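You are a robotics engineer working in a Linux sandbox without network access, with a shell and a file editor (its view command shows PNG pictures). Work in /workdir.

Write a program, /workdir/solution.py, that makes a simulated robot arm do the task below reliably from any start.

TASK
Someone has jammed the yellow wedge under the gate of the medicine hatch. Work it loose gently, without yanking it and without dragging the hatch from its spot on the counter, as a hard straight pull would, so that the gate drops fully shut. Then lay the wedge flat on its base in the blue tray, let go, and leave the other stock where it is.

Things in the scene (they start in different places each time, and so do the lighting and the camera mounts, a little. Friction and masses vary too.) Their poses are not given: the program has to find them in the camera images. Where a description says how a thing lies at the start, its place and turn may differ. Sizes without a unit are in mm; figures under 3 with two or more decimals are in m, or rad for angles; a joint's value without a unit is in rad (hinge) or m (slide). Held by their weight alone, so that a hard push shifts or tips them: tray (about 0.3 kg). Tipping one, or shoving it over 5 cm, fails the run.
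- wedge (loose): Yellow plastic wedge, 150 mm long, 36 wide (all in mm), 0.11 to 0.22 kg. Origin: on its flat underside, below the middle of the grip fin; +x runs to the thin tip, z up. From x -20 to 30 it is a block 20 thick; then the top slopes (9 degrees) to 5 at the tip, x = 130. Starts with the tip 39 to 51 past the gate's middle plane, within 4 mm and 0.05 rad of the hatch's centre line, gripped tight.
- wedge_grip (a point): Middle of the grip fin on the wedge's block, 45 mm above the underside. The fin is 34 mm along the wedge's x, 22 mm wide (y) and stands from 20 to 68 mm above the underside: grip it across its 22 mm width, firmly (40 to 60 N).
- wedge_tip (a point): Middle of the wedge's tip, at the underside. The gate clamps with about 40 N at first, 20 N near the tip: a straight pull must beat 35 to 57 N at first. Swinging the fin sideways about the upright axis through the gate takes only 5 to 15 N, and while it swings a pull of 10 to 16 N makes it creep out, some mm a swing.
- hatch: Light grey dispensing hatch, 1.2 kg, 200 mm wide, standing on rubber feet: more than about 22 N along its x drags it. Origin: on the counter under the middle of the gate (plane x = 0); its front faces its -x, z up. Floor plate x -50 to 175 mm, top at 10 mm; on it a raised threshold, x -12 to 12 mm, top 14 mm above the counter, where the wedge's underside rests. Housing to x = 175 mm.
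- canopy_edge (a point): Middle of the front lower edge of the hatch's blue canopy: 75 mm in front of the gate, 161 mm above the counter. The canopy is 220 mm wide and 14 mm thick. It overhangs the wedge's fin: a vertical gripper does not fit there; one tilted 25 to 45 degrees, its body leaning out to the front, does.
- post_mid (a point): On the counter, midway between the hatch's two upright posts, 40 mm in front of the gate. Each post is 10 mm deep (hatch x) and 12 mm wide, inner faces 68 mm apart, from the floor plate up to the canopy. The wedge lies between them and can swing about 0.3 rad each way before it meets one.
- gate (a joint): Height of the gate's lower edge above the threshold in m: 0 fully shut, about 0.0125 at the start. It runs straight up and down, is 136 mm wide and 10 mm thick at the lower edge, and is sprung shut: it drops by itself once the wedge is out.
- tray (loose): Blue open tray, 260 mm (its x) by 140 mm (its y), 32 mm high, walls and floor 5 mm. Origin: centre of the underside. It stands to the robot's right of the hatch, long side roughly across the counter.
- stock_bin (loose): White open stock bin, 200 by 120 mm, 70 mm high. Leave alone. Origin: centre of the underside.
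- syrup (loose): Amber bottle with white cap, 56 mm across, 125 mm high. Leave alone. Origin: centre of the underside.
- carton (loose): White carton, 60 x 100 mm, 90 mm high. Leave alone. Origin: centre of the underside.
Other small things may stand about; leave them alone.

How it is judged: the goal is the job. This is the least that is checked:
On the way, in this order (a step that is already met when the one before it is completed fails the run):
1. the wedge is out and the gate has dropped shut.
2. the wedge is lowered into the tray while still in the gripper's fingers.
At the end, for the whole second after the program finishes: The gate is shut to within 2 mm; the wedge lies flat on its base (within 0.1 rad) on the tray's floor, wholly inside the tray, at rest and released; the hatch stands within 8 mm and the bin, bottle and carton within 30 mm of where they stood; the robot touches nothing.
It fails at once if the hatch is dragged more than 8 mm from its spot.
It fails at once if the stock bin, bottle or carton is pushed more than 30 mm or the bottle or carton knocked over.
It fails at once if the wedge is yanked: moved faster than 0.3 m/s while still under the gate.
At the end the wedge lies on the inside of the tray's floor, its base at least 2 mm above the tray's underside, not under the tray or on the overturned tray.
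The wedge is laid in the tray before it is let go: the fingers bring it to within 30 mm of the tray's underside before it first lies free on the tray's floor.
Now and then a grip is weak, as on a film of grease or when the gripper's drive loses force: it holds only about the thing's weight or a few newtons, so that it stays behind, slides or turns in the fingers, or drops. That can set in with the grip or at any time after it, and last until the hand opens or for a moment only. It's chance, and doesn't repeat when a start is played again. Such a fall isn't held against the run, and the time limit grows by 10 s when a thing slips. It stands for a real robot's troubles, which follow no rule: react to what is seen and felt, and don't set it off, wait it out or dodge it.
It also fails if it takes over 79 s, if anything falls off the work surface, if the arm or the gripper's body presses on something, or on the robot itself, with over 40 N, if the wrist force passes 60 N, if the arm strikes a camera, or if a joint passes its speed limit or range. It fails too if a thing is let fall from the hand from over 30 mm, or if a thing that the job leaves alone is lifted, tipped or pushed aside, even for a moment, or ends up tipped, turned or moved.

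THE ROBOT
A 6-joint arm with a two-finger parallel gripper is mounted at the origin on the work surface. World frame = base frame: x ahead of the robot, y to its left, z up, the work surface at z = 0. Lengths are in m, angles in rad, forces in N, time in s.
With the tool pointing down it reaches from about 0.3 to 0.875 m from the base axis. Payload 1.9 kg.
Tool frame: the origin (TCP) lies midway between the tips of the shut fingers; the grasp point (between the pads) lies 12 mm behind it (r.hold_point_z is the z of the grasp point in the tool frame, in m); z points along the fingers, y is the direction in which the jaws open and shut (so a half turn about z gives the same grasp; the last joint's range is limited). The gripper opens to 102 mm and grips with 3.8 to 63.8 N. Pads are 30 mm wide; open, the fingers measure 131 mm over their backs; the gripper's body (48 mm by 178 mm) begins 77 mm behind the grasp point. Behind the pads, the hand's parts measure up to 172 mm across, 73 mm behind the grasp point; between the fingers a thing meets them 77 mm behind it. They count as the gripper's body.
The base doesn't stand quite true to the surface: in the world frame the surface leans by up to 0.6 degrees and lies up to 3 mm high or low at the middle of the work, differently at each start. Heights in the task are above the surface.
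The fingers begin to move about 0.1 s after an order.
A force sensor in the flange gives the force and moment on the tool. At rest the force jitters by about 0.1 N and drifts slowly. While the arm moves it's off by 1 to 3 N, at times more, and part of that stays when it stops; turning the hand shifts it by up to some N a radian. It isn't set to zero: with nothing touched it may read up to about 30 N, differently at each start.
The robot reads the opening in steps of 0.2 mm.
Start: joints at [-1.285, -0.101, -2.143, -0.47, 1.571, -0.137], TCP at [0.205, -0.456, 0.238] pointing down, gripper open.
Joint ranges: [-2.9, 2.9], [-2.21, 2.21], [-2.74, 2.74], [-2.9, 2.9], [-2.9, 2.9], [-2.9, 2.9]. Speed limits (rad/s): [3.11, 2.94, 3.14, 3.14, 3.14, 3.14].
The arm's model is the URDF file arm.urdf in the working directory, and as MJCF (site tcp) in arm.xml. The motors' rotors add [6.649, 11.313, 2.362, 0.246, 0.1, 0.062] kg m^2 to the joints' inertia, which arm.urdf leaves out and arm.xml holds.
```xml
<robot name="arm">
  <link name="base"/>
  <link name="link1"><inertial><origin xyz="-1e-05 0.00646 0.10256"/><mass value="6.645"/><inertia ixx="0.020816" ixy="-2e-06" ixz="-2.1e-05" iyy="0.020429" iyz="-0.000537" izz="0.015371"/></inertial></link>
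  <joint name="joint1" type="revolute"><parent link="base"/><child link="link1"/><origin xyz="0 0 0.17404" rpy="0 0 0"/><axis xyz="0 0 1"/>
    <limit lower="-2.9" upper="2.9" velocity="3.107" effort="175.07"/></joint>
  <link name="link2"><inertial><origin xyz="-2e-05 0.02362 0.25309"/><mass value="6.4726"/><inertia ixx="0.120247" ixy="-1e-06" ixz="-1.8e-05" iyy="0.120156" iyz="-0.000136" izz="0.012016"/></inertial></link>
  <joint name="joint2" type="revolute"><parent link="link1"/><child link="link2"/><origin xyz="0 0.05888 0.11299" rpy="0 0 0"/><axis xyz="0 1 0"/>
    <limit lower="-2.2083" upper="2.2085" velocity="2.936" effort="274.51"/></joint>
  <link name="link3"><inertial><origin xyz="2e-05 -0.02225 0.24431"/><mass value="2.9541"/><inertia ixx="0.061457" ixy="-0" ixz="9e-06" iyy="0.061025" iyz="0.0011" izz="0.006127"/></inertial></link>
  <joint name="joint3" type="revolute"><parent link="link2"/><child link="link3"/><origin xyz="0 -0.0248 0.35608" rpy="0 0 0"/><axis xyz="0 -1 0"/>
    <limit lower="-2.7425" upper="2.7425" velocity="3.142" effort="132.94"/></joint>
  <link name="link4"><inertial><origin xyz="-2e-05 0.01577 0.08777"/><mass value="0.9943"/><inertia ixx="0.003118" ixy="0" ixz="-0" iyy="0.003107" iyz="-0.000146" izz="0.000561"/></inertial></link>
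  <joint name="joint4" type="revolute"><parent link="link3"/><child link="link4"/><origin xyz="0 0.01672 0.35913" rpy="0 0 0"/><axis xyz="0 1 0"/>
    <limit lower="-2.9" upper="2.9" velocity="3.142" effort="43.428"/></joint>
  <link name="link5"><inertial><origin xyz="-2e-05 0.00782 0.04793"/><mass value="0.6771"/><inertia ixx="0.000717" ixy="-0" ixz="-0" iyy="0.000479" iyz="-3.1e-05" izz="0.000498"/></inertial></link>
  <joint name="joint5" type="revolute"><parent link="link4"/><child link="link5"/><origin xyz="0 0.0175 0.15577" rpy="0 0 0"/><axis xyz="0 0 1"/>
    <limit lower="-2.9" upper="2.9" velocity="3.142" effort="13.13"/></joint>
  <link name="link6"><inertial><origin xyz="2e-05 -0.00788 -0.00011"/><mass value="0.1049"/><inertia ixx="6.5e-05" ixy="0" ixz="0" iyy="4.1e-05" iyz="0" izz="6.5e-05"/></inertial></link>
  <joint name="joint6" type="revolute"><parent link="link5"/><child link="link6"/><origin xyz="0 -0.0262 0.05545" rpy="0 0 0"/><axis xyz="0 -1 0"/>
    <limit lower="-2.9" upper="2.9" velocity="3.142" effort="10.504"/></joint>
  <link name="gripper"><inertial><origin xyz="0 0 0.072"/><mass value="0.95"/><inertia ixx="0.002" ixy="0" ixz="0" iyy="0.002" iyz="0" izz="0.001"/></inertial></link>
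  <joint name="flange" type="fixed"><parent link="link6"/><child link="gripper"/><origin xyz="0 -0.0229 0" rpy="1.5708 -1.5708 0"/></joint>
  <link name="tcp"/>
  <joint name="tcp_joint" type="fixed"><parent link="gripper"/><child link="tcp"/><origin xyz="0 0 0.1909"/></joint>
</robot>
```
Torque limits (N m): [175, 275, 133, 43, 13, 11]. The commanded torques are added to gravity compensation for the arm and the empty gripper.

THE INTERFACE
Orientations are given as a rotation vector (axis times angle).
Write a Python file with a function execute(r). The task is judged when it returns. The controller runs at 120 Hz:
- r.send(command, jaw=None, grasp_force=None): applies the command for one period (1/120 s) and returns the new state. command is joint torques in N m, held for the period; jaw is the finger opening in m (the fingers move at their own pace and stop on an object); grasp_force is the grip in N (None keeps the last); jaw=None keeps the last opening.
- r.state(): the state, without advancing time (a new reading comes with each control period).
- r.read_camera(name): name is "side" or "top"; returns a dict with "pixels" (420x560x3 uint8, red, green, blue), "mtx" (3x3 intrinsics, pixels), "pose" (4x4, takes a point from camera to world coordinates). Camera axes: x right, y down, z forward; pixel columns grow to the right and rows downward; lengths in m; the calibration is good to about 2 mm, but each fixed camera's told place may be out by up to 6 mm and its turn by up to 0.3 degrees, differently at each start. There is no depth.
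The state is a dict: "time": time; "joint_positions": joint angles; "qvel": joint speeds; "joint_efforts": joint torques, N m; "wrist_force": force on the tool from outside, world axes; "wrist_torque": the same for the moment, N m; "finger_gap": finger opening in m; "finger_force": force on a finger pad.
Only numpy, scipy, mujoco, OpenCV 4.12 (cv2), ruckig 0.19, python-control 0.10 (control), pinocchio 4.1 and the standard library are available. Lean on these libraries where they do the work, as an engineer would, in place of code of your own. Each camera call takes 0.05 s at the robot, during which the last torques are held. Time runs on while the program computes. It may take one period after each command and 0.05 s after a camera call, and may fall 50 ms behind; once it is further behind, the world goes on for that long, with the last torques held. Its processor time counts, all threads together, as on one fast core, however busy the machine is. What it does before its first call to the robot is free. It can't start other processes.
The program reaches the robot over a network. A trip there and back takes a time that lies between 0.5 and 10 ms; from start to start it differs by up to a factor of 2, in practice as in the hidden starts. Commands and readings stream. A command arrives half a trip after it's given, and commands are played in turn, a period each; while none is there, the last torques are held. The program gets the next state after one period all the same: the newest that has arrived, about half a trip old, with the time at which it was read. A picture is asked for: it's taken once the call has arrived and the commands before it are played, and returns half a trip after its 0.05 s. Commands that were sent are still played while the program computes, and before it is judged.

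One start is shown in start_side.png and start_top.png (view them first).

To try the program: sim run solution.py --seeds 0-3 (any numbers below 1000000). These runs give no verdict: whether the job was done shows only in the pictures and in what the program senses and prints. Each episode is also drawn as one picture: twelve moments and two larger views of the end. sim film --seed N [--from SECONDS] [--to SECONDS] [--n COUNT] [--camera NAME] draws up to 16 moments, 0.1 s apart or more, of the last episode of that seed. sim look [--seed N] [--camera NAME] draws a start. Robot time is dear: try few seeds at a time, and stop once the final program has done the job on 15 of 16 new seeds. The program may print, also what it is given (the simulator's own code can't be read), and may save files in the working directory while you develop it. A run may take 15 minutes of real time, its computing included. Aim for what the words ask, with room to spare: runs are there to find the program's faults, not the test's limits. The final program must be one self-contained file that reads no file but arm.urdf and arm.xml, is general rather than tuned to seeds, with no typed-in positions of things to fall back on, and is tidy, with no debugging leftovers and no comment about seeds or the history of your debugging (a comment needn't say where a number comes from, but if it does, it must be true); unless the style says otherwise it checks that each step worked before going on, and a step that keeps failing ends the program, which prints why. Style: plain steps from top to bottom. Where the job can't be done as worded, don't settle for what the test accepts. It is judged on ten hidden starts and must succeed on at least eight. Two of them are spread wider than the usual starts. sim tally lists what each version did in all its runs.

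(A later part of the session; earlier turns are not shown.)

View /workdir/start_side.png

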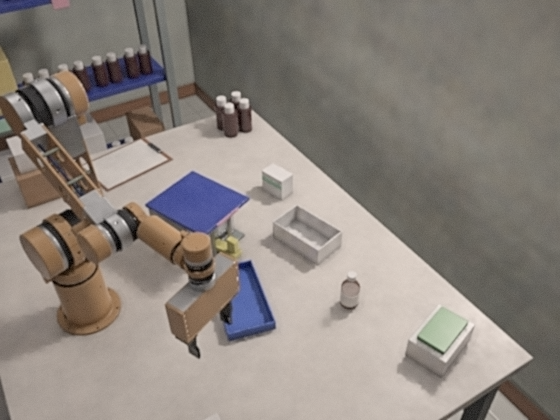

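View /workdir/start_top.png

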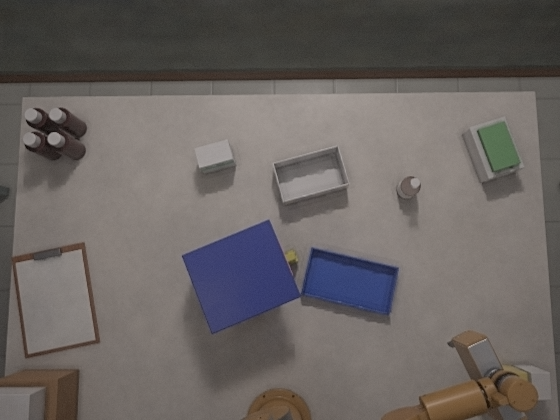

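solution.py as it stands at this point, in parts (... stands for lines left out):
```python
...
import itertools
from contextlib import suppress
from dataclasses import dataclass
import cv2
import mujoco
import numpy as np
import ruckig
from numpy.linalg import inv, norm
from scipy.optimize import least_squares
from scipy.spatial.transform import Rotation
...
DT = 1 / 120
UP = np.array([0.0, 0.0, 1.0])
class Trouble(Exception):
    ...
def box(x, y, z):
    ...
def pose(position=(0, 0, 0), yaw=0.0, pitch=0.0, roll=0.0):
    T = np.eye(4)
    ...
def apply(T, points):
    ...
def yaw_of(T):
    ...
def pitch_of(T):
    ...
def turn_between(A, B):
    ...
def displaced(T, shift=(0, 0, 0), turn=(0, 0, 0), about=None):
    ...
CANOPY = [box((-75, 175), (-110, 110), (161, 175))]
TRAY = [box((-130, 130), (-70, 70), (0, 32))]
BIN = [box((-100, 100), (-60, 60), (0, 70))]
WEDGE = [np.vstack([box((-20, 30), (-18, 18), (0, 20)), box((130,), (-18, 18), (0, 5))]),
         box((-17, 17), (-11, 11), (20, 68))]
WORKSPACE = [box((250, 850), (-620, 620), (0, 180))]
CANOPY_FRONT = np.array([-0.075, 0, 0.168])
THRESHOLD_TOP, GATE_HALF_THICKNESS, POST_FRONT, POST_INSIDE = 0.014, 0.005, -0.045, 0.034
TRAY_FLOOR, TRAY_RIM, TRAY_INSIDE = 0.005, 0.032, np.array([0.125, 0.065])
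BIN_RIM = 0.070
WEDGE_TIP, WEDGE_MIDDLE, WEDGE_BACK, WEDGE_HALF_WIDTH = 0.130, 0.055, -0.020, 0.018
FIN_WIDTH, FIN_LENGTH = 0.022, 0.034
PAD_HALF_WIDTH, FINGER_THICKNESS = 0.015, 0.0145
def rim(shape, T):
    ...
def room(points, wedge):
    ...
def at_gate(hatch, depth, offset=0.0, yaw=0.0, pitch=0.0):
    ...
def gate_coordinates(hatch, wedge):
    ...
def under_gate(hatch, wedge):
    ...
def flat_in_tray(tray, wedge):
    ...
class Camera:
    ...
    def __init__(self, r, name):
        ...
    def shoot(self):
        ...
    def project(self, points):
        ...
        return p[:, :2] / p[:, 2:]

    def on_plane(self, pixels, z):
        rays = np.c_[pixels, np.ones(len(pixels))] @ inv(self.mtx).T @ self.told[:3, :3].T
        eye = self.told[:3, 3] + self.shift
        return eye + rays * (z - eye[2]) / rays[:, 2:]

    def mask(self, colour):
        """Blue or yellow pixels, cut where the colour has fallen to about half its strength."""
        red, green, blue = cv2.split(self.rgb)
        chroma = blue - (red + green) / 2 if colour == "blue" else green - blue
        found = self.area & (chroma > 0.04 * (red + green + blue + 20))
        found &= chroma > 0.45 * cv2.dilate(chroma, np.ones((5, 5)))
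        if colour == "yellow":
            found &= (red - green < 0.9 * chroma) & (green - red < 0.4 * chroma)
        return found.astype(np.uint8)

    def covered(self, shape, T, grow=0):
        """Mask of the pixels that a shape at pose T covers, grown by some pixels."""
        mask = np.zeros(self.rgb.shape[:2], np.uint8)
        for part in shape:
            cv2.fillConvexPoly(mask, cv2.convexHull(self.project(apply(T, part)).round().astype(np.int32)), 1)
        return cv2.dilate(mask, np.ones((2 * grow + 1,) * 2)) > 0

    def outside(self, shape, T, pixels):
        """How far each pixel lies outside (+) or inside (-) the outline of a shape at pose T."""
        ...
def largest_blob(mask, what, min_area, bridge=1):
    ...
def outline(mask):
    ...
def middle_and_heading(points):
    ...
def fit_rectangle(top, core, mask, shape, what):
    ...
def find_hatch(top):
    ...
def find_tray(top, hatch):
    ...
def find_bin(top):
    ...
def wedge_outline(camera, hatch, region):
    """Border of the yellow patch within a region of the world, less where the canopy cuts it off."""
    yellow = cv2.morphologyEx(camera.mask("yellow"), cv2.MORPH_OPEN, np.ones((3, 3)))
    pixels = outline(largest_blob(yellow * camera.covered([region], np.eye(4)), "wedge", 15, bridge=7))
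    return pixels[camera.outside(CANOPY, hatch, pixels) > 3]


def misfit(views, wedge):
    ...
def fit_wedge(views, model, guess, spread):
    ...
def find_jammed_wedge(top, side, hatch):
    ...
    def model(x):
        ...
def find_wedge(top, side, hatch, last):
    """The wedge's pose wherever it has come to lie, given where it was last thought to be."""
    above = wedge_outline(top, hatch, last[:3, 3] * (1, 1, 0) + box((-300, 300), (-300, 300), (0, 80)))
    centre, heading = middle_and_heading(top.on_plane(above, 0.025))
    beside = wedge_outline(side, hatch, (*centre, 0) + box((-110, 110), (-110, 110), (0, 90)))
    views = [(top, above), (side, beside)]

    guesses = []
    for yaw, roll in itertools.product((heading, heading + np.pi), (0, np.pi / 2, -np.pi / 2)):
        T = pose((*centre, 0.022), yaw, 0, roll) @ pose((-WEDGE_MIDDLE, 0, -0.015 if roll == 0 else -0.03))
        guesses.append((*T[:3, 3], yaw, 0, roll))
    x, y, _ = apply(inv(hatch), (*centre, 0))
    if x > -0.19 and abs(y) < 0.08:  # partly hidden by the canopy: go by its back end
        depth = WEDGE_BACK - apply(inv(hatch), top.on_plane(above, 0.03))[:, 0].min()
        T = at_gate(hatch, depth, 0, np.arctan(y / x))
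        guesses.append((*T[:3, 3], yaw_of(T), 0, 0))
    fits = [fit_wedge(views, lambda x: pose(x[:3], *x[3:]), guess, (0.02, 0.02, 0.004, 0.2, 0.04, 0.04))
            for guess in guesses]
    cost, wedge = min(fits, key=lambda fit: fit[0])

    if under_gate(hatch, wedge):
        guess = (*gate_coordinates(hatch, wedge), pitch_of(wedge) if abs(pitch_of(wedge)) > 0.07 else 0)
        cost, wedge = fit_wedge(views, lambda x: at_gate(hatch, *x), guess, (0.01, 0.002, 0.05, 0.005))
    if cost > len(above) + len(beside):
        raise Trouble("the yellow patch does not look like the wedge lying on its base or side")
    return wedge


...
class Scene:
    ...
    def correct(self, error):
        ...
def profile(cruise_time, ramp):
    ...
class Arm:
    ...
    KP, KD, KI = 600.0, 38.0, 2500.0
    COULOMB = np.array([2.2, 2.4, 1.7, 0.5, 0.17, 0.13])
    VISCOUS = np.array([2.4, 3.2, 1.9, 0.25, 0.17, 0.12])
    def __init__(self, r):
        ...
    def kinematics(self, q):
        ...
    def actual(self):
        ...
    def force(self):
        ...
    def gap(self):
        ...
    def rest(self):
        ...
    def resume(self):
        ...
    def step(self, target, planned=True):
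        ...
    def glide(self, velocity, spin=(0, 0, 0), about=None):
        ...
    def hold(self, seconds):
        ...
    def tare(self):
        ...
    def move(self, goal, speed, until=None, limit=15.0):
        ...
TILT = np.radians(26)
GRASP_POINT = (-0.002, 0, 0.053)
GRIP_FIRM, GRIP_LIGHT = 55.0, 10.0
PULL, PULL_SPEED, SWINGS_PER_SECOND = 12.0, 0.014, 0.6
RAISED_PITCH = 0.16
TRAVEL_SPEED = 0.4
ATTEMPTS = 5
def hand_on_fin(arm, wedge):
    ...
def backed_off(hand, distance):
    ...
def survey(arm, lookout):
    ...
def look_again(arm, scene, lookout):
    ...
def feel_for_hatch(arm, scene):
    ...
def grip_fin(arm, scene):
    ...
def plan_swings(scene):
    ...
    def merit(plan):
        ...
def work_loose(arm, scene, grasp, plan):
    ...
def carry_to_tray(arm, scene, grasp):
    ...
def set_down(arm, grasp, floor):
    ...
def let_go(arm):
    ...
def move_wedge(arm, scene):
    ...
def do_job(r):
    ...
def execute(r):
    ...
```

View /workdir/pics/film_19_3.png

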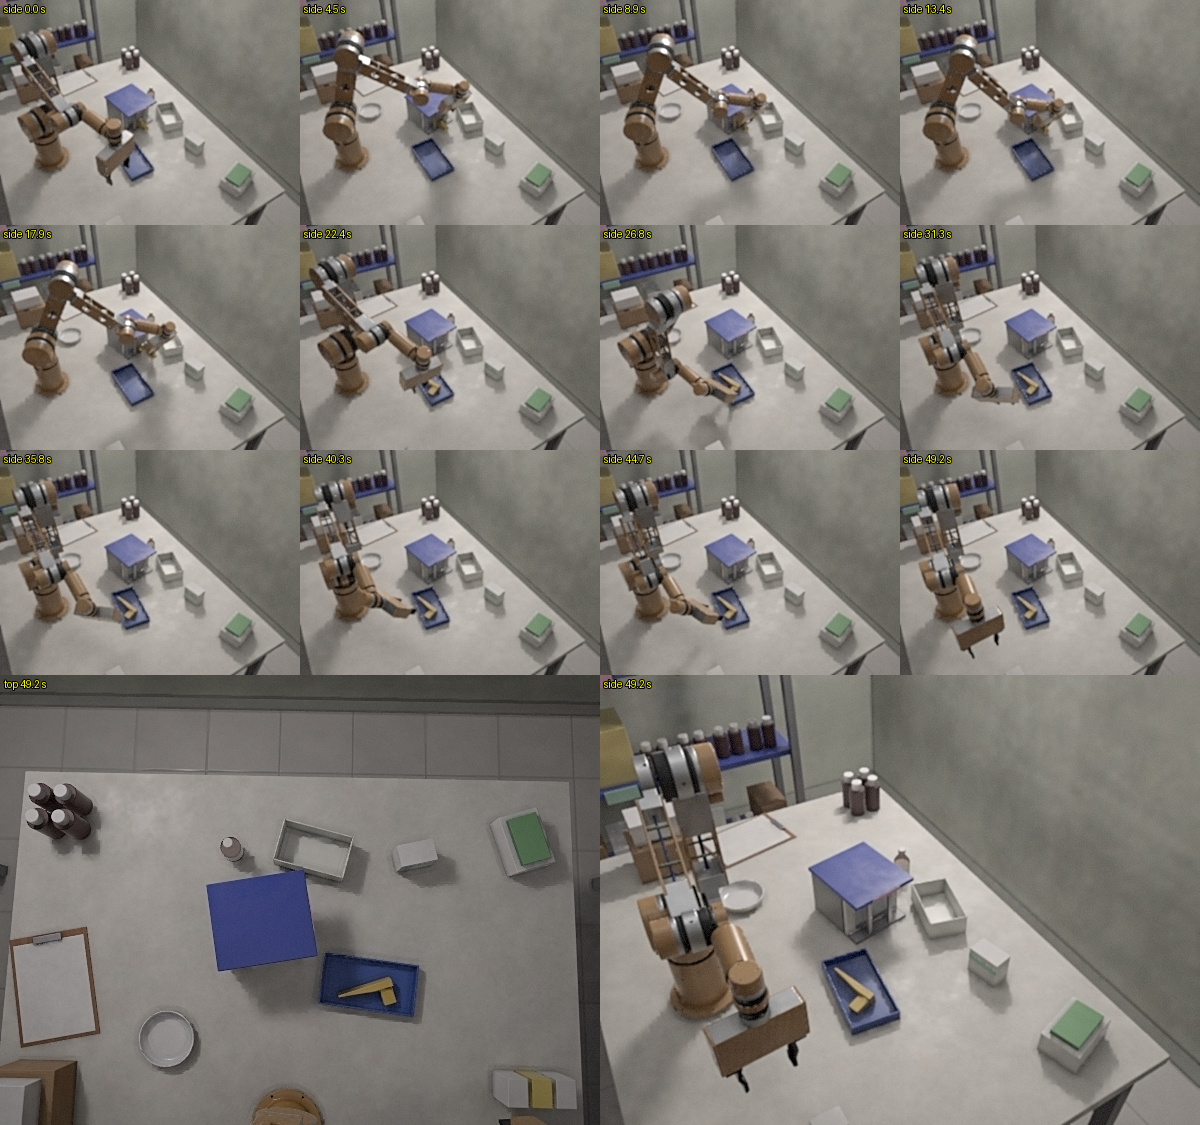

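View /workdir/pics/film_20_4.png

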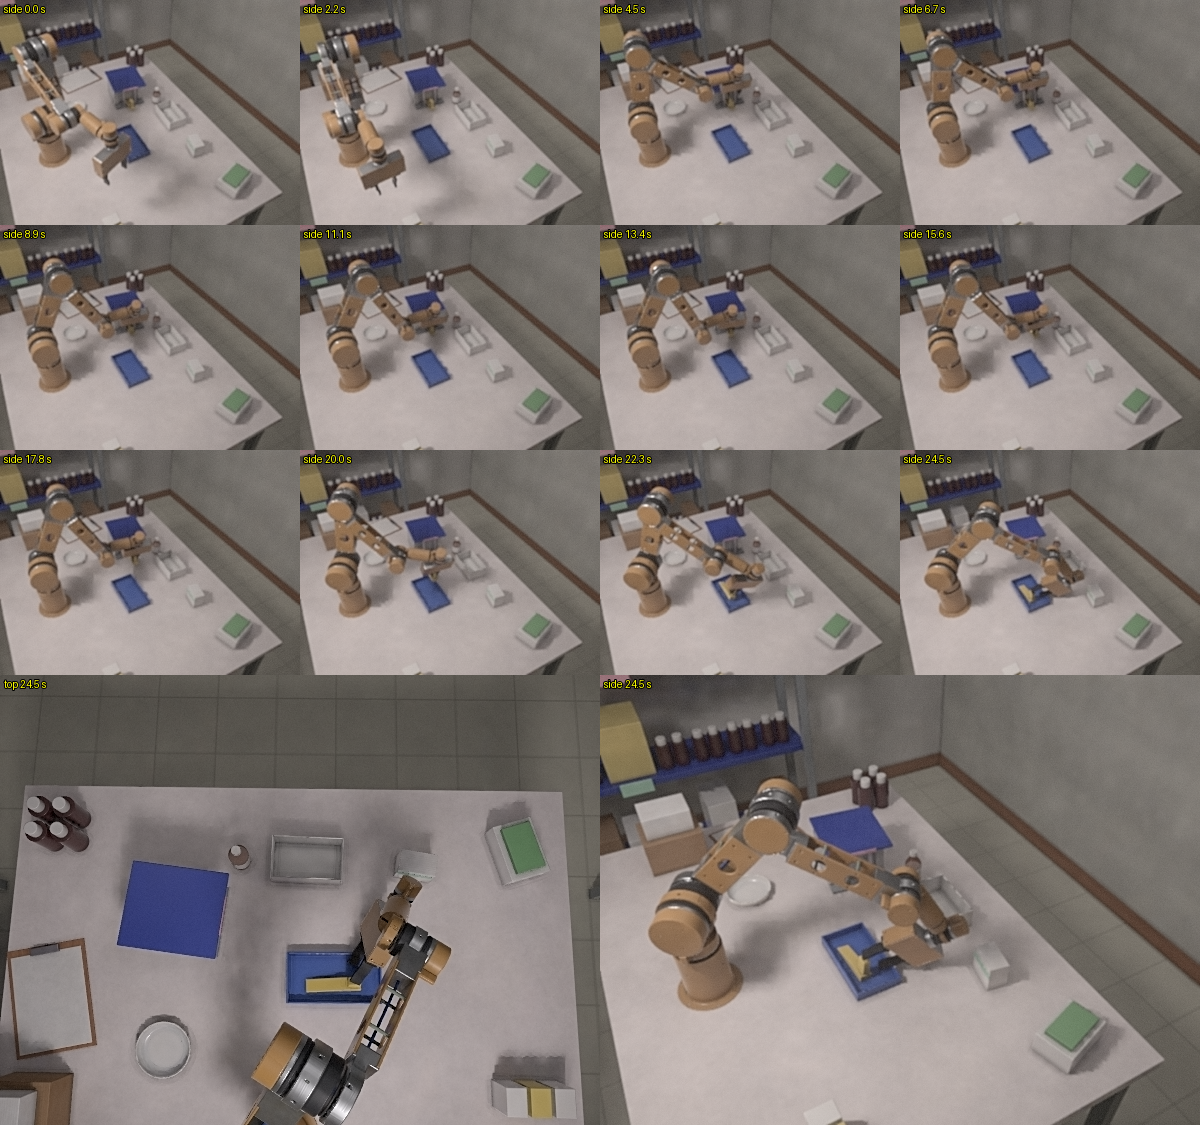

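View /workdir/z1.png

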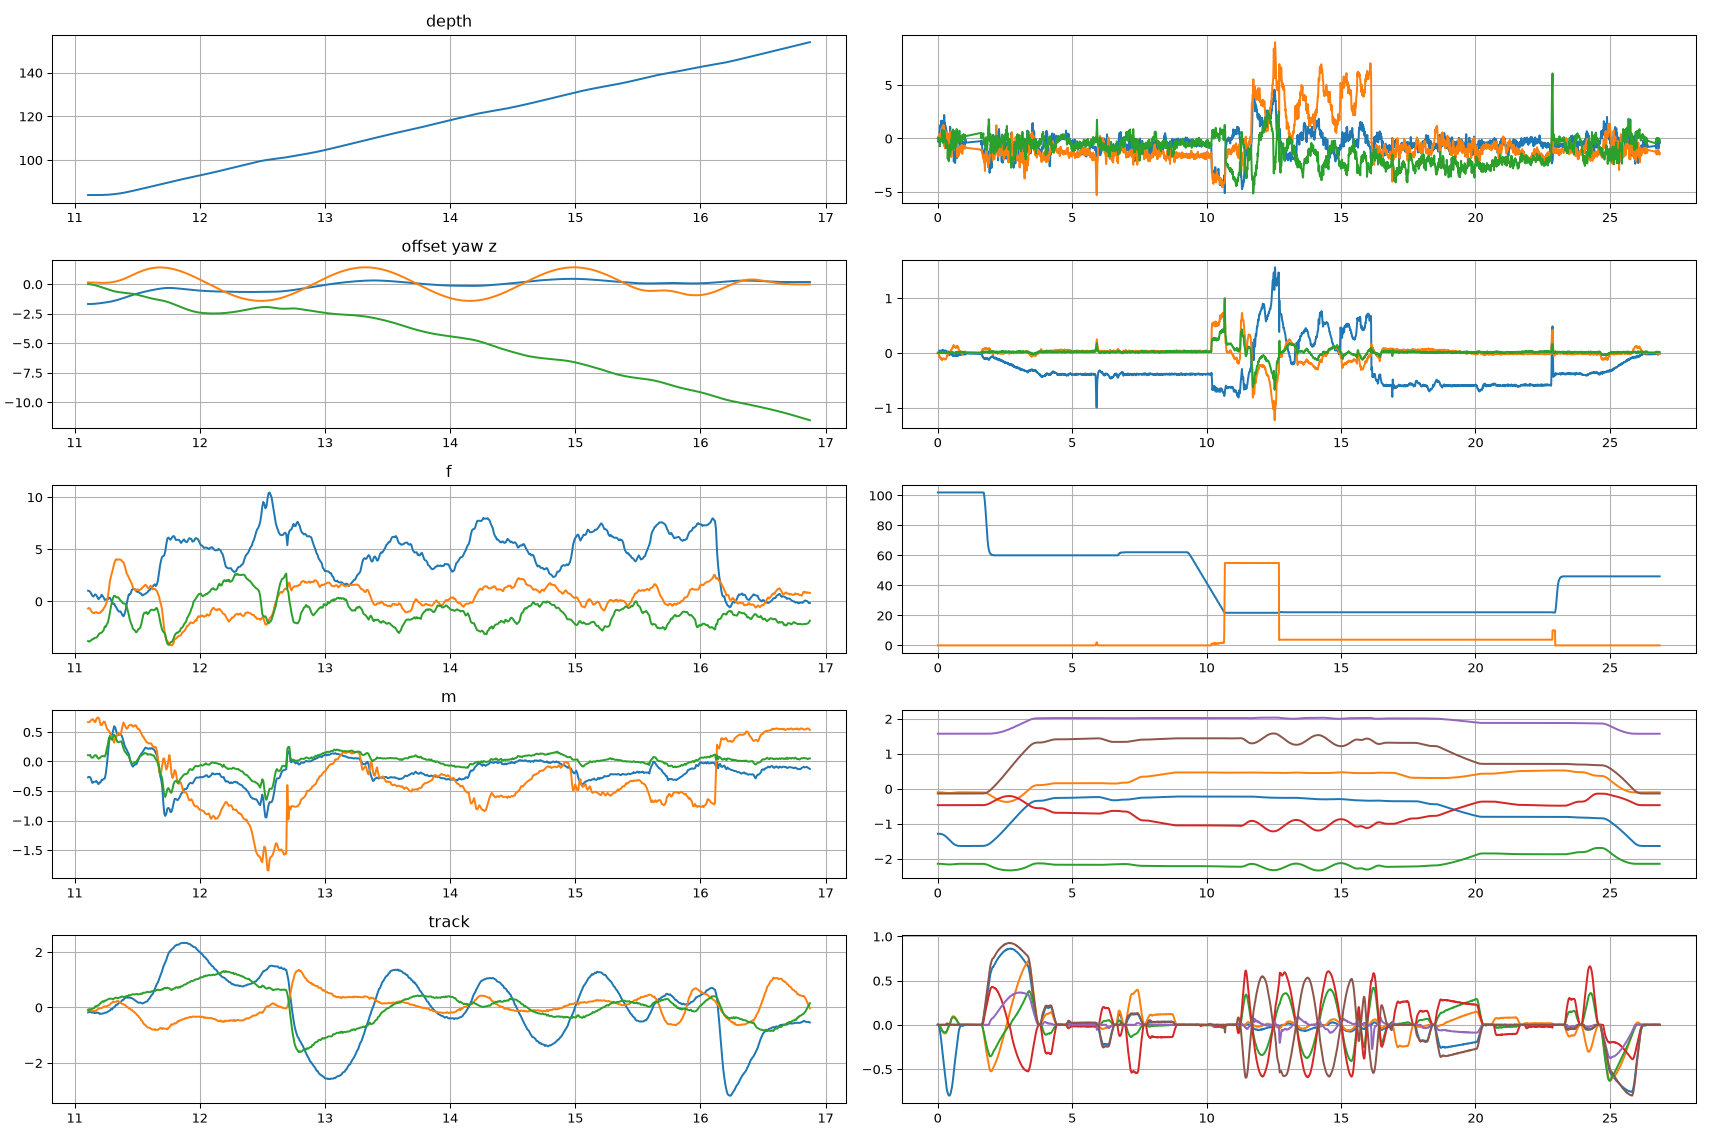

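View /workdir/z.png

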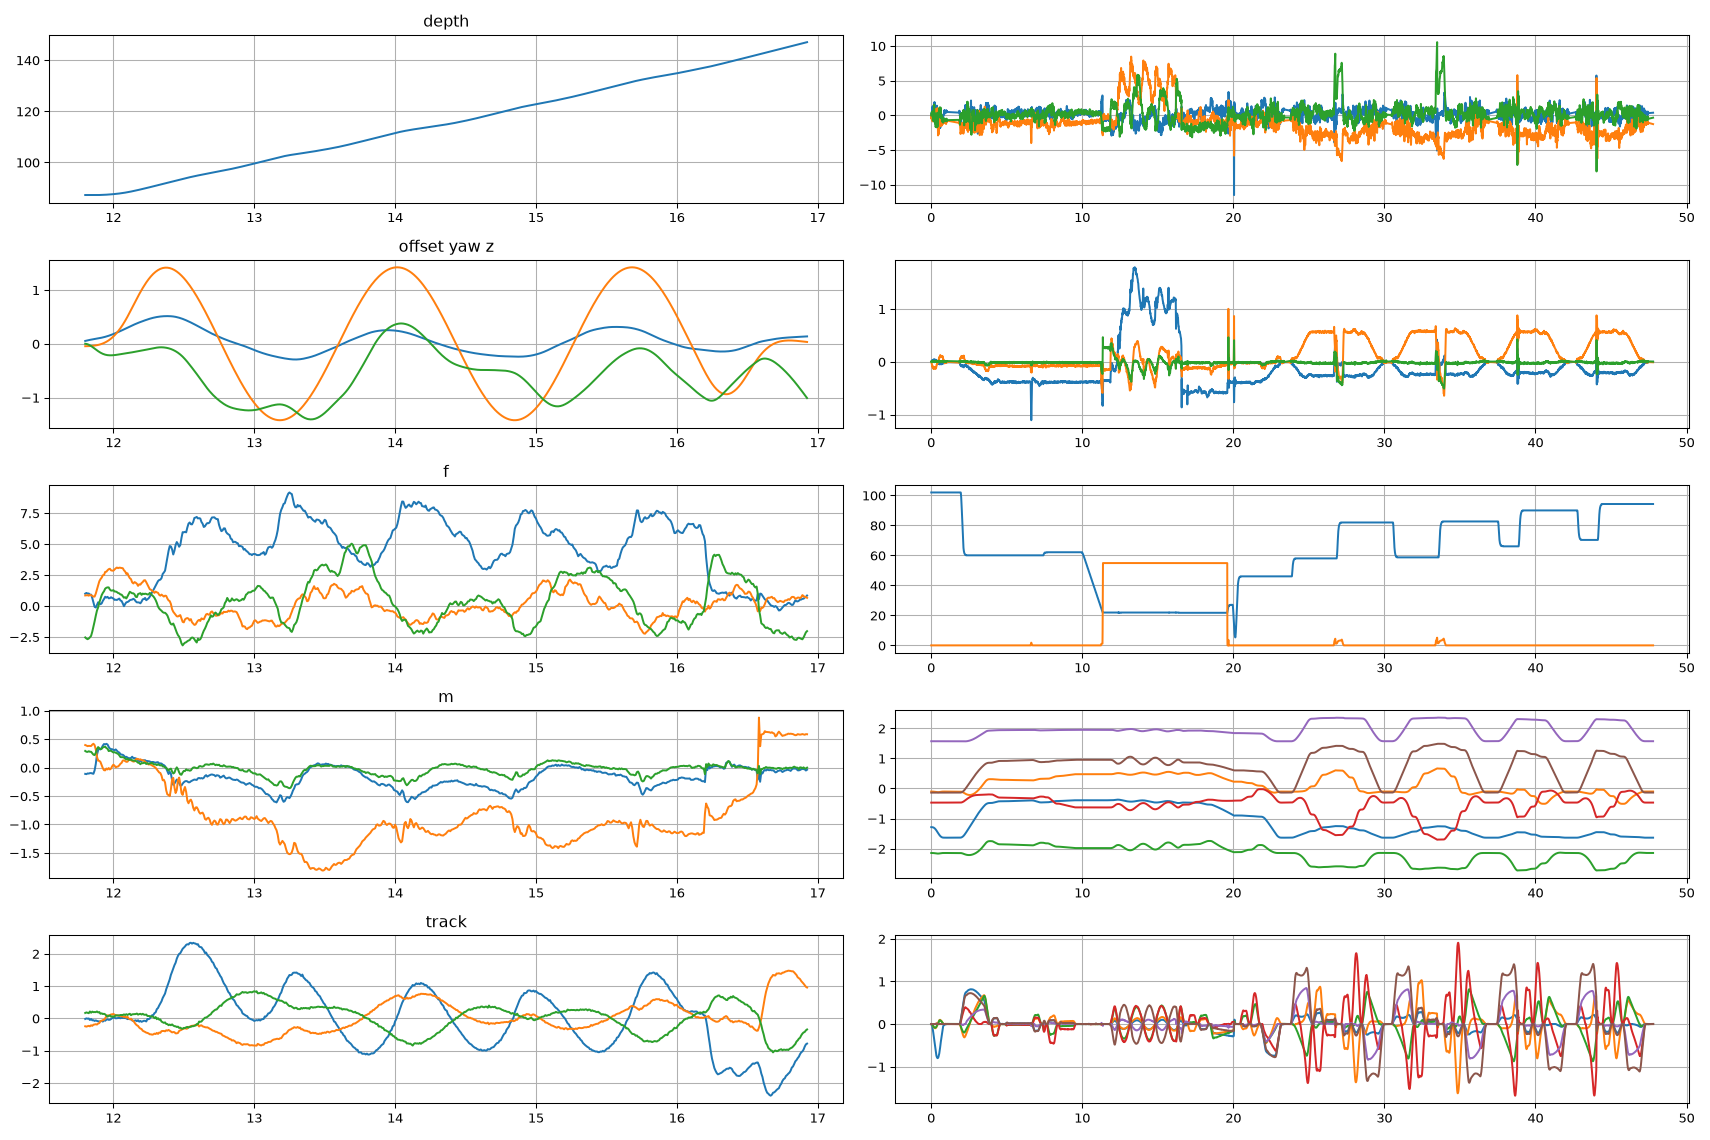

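```bash
cd /workdir; python - <<'E'
s=open('src.py').read()
a=s.index('    def mask(self'); b=s.index('    def covered')
s=s[:a]+'''    def mask(self, colour):
        """Blue or yellow pixels, cut halfway down the blurred fall of the colour at an edge."""
        red, green, blue = cv2.split(self.rgb)
        chroma = blue - (red + green) / 2 if colour == "blue" else green - blue
        found = self.area & (chroma > 0.04 * (red + green + blue + 20))
        near = np.ones((5, 5))
        ground = 0
        if colour == "yellow":
            found &= (red - green < 0.9 * chroma) & (green - red < 0.4 * chroma)
            found = cv2.dilate(cv2.morphologyEx(np.uint8(found), cv2.MORPH_OPEN, np.ones((3, 3))), near) > 0
            ground = np.minimum(cv2.erode(chroma, near), 0)
        return np.uint8(found & (chroma - ground > 0.48 * (cv2.dilate(chroma, near) - ground)))

'''+s[b:]
s=s.replace('''    yellow = cv2.morphologyEx(camera.mask("yellow"), cv2.MORPH_OPEN, np.ones((3, 3)))
    pixels = outline(largest_blob(yellow * camera.covered([region], np.eye(4)), "wedge", 15, bridge=7))
''','''    yellow = camera.mask("yellow") * camera.covered([region], np.eye(4))
    pixels = outline(largest_blob(yellow, "wedge", 15, bridge=5))
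''')
s=s.replace("(0.02, 0.02, 0.004, 0.2, 0.04, 0.04)","(0.02, 0.02, 0.006, 0.2, 0.06, 0.04)")
open('src.py','w').write(s)
E
cat > t9.py <<'E'
from src import *
import pickle,time,sys
np.set_printoptions(precision=3,suppress=True,linewidth=200)
ims=[]
def draw(c,w,h):
    x,y=c.project(apply(w,[(.05,0,.02)]))[0].astype(int)-35
    im=cv2.resize(c.rgb[y:y+70,x:x+70,::-1].clip(0,255).astype(np.uint8),None,fx=4,fy=4,interpolation=cv2.INTER_CUBIC)
    for p in WEDGE: cv2.polylines(im,[cv2.convexHull(((c.project(apply(w,p))-(x,y)+.5)*4).astype(np.int32))],True,(0,0,255))
    for p in wedge_outline(c,h,w[:3,3]+box((-150,150),(-150,150),(0,80))): cv2.circle(im,((p-(x,y)+.5)*4).astype(int),1,(0,255,0),-1)
    ims.append(im)
for hs in sys.argv[1:]:
    F=pickle.load(open(f'data/r_{hs}.pkl','rb'))['frames']
    class R:
        def read_camera(s,n): s.j^=1; return [f for m,f in F if m==n][2*s.k+s.j]
    r=R(); r.k=r.j=0; top,side=Camera(r,'top'),Camera(r,'side'); top.shoot(); side.shoot(); h=find_hatch(top); w=find_jammed_wedge(top,side,h); print(hs,np.array(gate_coordinates(h,w)),side.shift)
    draw(top,w,h); draw(side,w,h); tr=find_tray(top,h)
    w2=find_wedge(top,side,h,w); print('  re',np.array(gate_coordinates(h,w2)),pitch_of(w2))
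    for r.k in range(1,min(len(F)//4,2)):
        top.shoot(); side.shoot(); w2=find_wedge(top,side,h,tr); L=inv(tr)@w2; print('  ',L[:3,3],Rotation.from_matrix(L[:3,:3]).as_euler('ZYX'))
        draw(top,w2,h); draw(side,w2,h)
ims+=[ims[0]*0]*(-len(ims)%6)
cv2.imwrite('z.png',np.vstack([np.hstack(ims[k:k+6]) for k in range(0,len(ims),6)]))
E
python t9.py 7e24e5 97197c 9ef961 083e4f a72a1c 0dd4e4
```

View /workdir/z.png

```text
7e24e5 [0.082 0.001 0.02 ] [0.009 0.003 0.   ]
costs [264. 271. 190. 247. 263. 244.  50.] 303
  re [0.092 0.003 0.021] 0.10351463067453334
costs [ 15. 265. 280. 169. 319. 315.] 327
   [-0.054 -0.001  0.009] [-0.01   0.002 -0.001]
97197c [ 0.086  0.001 -0.003] [-0.     0.019  0.   ]
costs [276. 385. 323. 190. 432. 192. 154.] 248
  re [0.086 0.005 0.04 ] 0.0014681082022147806
costs [ 15. 362. 204.  76. 245. 233.] 255
   [-0.049  0.012  0.012] [-0.005  0.015  0.009]
9ef961 [ 0.088  0.002 -0.025] [0.008 0.002 0.   ]
costs [337. 277. 344. 378. 259. 198.  59.] 313
  re [ 0.088 -0.001 -0.065] 0.0019553129138574154
costs [ 17. 229. 230.  59. 253. 250.] 273
   [-0.049  0.009  0.015] [ 0.     0.029 -0.022]
083e4f [ 0.083 -0.002  0.007] [-0.004 -0.004  0.   ]
costs [275. 320. 366. 100. 248. 207.  63.] 327
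  re [ 0.096 -0.005 -0.058] 0.1023149675470464
costs [ 12. 196. 202.  24. 206. 205.] 258
   [-0.047  0.013  0.01 ] [-0.     0.005 -0.028]
a72a1c [ 0.083 -0.003 -0.   ] [-0.    -0.005  0.   ]
costs [369. 372. 233. 277. 424. 323.  81.] 329
  re [ 0.083 -0.004 -0.011] 0.00024360099368907234
costs [ 12. 345. 202.  80. 233. 221.] 253
   [-0.042  0.01   0.008] [ 0.003  0.009 -0.031]
0dd4e4 [ 0.087 -0.    -0.   ] [0.003 0.007 0.   ]
costs [296. 215. 252. 324. 214. 142.  38.] 280
  re [ 0.088 -0.002 -0.018] -0.000231796302847897
costs [285. 317.  40. 420. 625. 736.] 301
   [-0.037 -0.016  0.031] [ 0.428 -0.051 -1.732]
```

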